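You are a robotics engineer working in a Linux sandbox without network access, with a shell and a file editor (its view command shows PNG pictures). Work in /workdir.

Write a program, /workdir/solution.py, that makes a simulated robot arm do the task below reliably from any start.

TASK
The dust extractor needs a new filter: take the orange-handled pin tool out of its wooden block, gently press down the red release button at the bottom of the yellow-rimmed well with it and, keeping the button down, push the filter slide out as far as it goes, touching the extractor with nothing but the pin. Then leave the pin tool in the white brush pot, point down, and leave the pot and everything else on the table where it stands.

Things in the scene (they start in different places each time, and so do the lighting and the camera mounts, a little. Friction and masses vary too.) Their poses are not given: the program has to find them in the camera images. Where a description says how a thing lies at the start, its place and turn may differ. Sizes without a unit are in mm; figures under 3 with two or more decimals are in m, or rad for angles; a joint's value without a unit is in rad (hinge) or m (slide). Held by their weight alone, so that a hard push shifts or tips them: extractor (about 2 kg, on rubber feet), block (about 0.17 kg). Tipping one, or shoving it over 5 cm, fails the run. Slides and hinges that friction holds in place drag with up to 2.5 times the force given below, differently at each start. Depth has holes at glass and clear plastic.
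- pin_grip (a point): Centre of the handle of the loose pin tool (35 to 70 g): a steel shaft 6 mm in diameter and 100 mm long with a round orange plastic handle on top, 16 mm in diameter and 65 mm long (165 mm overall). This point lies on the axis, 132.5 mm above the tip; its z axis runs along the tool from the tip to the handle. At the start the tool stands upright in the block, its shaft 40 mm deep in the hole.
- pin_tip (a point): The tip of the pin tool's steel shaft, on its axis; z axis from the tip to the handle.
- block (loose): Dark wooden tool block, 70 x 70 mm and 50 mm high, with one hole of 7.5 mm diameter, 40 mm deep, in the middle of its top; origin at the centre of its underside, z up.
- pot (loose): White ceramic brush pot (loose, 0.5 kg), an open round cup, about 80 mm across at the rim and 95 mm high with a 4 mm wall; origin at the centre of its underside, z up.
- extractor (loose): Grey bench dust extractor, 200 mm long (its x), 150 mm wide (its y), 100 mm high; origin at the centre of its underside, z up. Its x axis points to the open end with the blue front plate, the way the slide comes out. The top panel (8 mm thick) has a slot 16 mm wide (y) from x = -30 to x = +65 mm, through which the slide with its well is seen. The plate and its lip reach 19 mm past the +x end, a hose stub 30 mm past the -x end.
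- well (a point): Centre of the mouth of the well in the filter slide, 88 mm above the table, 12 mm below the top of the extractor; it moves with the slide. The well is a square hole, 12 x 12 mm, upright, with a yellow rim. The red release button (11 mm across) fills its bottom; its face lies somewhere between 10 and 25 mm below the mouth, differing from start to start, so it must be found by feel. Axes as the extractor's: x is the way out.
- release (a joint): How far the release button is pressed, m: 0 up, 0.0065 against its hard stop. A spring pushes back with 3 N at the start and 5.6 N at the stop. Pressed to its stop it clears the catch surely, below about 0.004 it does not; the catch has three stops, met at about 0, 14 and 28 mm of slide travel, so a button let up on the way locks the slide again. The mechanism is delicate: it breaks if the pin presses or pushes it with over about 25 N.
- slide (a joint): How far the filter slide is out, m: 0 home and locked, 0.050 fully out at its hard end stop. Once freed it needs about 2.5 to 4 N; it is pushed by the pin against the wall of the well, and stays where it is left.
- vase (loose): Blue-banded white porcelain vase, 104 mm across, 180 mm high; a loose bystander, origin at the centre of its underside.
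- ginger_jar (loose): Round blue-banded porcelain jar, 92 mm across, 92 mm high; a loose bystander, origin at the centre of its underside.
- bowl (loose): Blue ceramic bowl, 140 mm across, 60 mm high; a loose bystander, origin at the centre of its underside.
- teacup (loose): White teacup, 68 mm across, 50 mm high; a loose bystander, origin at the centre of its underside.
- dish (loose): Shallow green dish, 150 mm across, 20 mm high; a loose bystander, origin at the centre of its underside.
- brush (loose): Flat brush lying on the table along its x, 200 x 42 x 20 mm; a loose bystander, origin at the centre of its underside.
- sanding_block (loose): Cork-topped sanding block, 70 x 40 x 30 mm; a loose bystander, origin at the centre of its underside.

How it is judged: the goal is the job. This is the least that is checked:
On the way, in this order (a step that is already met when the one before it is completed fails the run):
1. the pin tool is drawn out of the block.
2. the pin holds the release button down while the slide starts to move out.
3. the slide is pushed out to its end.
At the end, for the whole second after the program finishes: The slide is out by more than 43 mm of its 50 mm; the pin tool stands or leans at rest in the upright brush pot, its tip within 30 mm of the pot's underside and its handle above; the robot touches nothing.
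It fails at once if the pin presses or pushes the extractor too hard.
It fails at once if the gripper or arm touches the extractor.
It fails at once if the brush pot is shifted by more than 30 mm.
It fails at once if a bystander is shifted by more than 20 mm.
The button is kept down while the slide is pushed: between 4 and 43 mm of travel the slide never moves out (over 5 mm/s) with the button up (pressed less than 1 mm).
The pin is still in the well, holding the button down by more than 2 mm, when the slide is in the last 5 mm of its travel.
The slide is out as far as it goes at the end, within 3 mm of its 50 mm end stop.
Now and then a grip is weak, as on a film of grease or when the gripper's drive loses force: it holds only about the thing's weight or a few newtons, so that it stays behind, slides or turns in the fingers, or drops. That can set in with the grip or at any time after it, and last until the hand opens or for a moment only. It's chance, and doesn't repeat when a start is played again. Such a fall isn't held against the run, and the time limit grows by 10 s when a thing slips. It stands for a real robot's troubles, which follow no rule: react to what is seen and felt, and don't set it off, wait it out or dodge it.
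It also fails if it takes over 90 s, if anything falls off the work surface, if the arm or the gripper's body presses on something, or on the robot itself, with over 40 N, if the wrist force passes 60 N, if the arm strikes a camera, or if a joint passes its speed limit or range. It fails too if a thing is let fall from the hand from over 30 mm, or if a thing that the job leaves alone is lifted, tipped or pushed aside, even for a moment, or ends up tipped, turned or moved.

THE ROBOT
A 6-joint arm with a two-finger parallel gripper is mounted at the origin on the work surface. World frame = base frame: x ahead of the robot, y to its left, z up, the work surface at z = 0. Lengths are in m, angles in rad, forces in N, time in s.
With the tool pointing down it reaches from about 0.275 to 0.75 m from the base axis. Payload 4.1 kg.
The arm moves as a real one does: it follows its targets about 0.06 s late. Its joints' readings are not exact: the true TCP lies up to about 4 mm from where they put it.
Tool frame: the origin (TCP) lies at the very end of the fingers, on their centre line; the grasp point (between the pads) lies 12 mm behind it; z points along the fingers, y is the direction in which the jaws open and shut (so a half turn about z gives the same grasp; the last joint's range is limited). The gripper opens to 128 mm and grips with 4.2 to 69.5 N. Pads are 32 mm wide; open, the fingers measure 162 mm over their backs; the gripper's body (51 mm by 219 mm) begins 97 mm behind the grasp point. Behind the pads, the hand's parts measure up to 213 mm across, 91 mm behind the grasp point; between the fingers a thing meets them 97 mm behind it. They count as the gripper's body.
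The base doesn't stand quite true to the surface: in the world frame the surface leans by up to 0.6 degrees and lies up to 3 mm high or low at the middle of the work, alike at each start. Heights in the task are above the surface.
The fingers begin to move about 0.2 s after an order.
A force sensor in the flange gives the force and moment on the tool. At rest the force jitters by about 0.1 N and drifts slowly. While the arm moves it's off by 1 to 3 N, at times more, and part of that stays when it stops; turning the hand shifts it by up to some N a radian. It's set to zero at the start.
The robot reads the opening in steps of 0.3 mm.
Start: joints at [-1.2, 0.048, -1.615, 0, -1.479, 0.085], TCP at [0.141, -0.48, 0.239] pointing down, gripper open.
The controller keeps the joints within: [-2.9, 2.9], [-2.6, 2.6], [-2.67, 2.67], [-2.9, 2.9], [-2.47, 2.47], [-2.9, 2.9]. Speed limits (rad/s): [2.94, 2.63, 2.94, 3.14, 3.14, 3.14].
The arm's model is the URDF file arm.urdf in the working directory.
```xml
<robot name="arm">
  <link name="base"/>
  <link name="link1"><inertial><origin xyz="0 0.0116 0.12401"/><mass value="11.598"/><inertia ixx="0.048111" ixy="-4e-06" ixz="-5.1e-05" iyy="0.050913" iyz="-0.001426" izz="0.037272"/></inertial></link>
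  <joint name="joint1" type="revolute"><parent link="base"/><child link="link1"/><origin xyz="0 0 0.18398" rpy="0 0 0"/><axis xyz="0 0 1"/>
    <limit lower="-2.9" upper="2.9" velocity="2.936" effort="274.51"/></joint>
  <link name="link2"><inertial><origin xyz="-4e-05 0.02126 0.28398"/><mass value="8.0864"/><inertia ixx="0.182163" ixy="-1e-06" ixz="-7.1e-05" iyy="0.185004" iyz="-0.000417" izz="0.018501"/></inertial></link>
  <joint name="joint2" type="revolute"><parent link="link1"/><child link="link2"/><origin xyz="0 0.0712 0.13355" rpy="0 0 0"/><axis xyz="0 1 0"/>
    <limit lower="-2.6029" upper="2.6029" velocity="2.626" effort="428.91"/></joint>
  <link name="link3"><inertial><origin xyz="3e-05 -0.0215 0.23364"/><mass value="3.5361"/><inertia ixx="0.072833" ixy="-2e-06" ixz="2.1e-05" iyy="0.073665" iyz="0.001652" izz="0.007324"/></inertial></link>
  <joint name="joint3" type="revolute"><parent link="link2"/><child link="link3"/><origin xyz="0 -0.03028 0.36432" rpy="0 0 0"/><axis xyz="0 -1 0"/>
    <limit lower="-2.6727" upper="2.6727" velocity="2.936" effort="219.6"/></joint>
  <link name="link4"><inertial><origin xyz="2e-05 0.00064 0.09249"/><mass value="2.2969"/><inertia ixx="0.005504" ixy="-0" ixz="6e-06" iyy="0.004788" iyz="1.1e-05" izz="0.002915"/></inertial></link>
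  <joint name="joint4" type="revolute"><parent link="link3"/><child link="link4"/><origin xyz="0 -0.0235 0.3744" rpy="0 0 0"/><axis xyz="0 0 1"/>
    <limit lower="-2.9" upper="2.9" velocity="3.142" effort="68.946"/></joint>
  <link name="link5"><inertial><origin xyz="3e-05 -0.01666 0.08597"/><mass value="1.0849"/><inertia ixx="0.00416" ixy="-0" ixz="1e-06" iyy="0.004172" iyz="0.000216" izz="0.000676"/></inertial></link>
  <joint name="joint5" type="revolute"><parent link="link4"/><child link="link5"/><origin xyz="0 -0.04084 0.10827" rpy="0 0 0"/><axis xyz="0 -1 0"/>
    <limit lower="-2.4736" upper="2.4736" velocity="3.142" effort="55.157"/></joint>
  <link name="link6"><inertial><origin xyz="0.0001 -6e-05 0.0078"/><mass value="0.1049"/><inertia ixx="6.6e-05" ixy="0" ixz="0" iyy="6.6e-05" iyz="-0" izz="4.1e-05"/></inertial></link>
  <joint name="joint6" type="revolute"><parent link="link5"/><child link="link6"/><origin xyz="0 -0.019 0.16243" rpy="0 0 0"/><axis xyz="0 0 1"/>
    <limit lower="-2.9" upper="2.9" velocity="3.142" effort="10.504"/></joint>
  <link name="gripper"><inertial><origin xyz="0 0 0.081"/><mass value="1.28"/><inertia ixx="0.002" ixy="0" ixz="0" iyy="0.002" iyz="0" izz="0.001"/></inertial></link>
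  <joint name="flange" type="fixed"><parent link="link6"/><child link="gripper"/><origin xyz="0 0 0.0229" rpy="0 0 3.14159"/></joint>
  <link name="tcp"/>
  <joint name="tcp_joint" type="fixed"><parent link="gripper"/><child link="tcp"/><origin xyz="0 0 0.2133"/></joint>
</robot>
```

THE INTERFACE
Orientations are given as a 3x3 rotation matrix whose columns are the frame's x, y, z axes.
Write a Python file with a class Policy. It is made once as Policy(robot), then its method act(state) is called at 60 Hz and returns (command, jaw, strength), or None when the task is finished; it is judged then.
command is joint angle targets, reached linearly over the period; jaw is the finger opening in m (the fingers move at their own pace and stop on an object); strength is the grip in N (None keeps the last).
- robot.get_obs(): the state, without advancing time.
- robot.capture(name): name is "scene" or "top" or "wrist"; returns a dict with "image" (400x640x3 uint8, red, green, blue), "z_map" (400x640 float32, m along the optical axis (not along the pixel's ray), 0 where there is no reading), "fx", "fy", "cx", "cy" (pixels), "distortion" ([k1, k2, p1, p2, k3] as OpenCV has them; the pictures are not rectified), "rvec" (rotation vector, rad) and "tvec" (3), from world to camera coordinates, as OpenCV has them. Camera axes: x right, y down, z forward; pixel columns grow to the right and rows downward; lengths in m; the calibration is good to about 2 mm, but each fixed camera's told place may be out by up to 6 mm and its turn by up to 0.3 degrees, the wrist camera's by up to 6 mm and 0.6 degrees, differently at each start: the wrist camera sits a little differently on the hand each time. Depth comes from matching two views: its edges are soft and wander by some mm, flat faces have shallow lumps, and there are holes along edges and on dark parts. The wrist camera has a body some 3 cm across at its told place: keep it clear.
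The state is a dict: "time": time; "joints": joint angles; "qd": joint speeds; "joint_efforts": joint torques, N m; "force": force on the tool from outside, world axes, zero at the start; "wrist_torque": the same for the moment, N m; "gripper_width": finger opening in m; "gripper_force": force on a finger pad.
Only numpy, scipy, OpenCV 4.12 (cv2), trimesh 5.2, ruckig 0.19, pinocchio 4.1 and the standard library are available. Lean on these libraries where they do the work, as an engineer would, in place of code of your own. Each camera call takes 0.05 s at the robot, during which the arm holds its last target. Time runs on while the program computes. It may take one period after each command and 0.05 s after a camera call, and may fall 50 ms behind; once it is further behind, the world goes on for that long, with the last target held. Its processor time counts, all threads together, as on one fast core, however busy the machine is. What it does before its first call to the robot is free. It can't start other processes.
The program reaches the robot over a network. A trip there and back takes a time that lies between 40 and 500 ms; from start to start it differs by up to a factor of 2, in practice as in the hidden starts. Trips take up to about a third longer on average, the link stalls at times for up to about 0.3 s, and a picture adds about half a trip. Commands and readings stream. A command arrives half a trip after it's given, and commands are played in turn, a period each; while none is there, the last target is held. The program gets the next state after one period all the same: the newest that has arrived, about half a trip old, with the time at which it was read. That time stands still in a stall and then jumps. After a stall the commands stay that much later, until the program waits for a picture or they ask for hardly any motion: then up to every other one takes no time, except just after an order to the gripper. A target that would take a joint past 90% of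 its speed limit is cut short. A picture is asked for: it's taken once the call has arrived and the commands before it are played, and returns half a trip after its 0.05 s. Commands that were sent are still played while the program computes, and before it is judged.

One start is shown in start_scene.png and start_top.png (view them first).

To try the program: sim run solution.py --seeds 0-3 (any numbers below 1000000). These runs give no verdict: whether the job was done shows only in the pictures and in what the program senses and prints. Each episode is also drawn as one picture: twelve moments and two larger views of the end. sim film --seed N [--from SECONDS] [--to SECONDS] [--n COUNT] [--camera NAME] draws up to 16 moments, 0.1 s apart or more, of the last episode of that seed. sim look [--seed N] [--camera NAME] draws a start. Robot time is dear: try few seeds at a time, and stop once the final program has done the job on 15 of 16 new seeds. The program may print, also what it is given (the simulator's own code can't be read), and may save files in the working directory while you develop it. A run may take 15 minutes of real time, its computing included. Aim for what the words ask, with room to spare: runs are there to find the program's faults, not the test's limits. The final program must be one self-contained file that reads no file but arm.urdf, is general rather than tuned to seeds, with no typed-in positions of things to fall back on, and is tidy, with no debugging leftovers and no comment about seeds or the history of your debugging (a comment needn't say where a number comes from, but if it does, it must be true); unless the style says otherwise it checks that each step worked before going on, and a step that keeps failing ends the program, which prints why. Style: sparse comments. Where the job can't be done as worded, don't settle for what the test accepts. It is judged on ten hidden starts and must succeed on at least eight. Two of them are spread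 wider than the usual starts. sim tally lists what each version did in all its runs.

View /workdir/start_scene.png

View /workdir/start_top.png

```bash
cd /workdir; ls -la; sim --help; sim run --help; sim look --help; sim film --help; nproc; python -V; python -c "import matplotlib"
```

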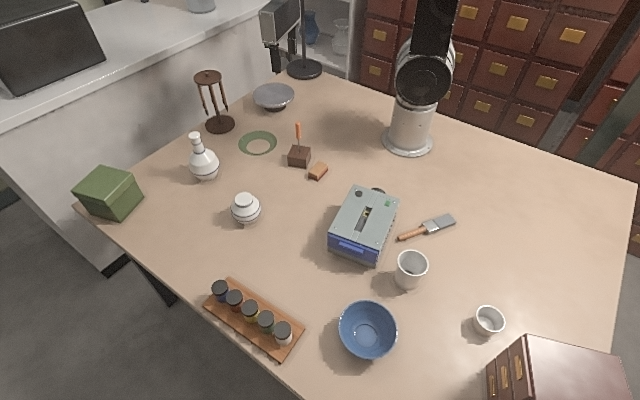

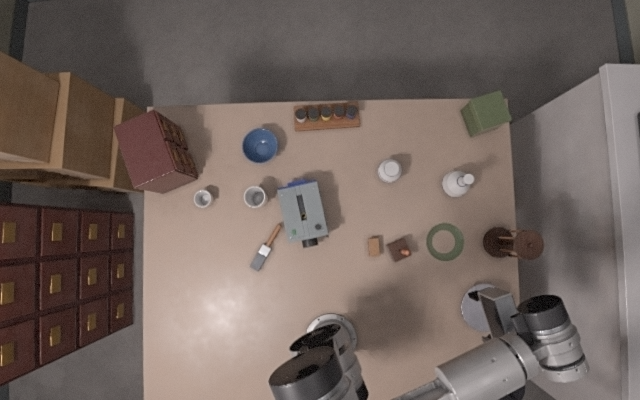

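```text
total 700
drwxr-xr-x  3 agent agent   4096 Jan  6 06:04 .
drwxr-xr-x 23 root  root    4096 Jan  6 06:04 ..
-rw-r--r--  1 agent agent   3057 Jan  1  1970 arm.urdf
drwxr-xr-x  2 agent agent   4096 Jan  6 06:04 pics
-rw-r--r--  1 agent agent 357101 Jan  1  1970 start_scene.png
-rw-r--r--  1 agent agent 338734 Jan  1  1970 start_top.png
usage: sim [-h] {run,look,film,tally} ...

positional arguments:
  {run,look,film,tally}

options:
  -h, --help            show this help message and exit
usage: sim run [-h] [--seeds SEEDS] [--film] program

positional arguments:
  program

options:
  -h, --help     show this help message and exit
  --seeds SEEDS
  --film
usage: sim look [-h] [--seed SEED] [--camera CAMERA]

options:
  -h, --help       show this help message and exit
  --seed SEED
  --camera CAMERA
usage: sim film [-h] [--seed SEED] [--from START] [--to STOP] [--n N]
                [--camera CAMERA]

options:
  -h, --help       show this help message and exit
  --seed SEED
  --from START
  --to STOP
  --n N
  --camera CAMERA
4
Python 3.13.15
Traceback (most recent call last):
  File "<string>", line 1, in <module>
    import matplotlib
ModuleNotFoundError: No module named 'matplotlib'
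```

```bash
cd /workdir; for s in 1 2 3 4 5 6; do sim look --seed $s --camera top; done; sim look --seed 1 --camera wrist; ls pics; sim tally
```

```text
picture: /workdir/pics/look_1.png
picture: /workdir/pics/look_2.png
picture: /workdir/pics/look_3.png
picture: /workdir/pics/look_4.png
picture: /workdir/pics/look_5.png
picture: /workdir/pics/look_6.png
picture: /workdir/pics/look_7.png
look_1.png
look_2.png
look_3.png
look_4.png
look_5.png
look_6.png
look_7.png
no runs yet
```

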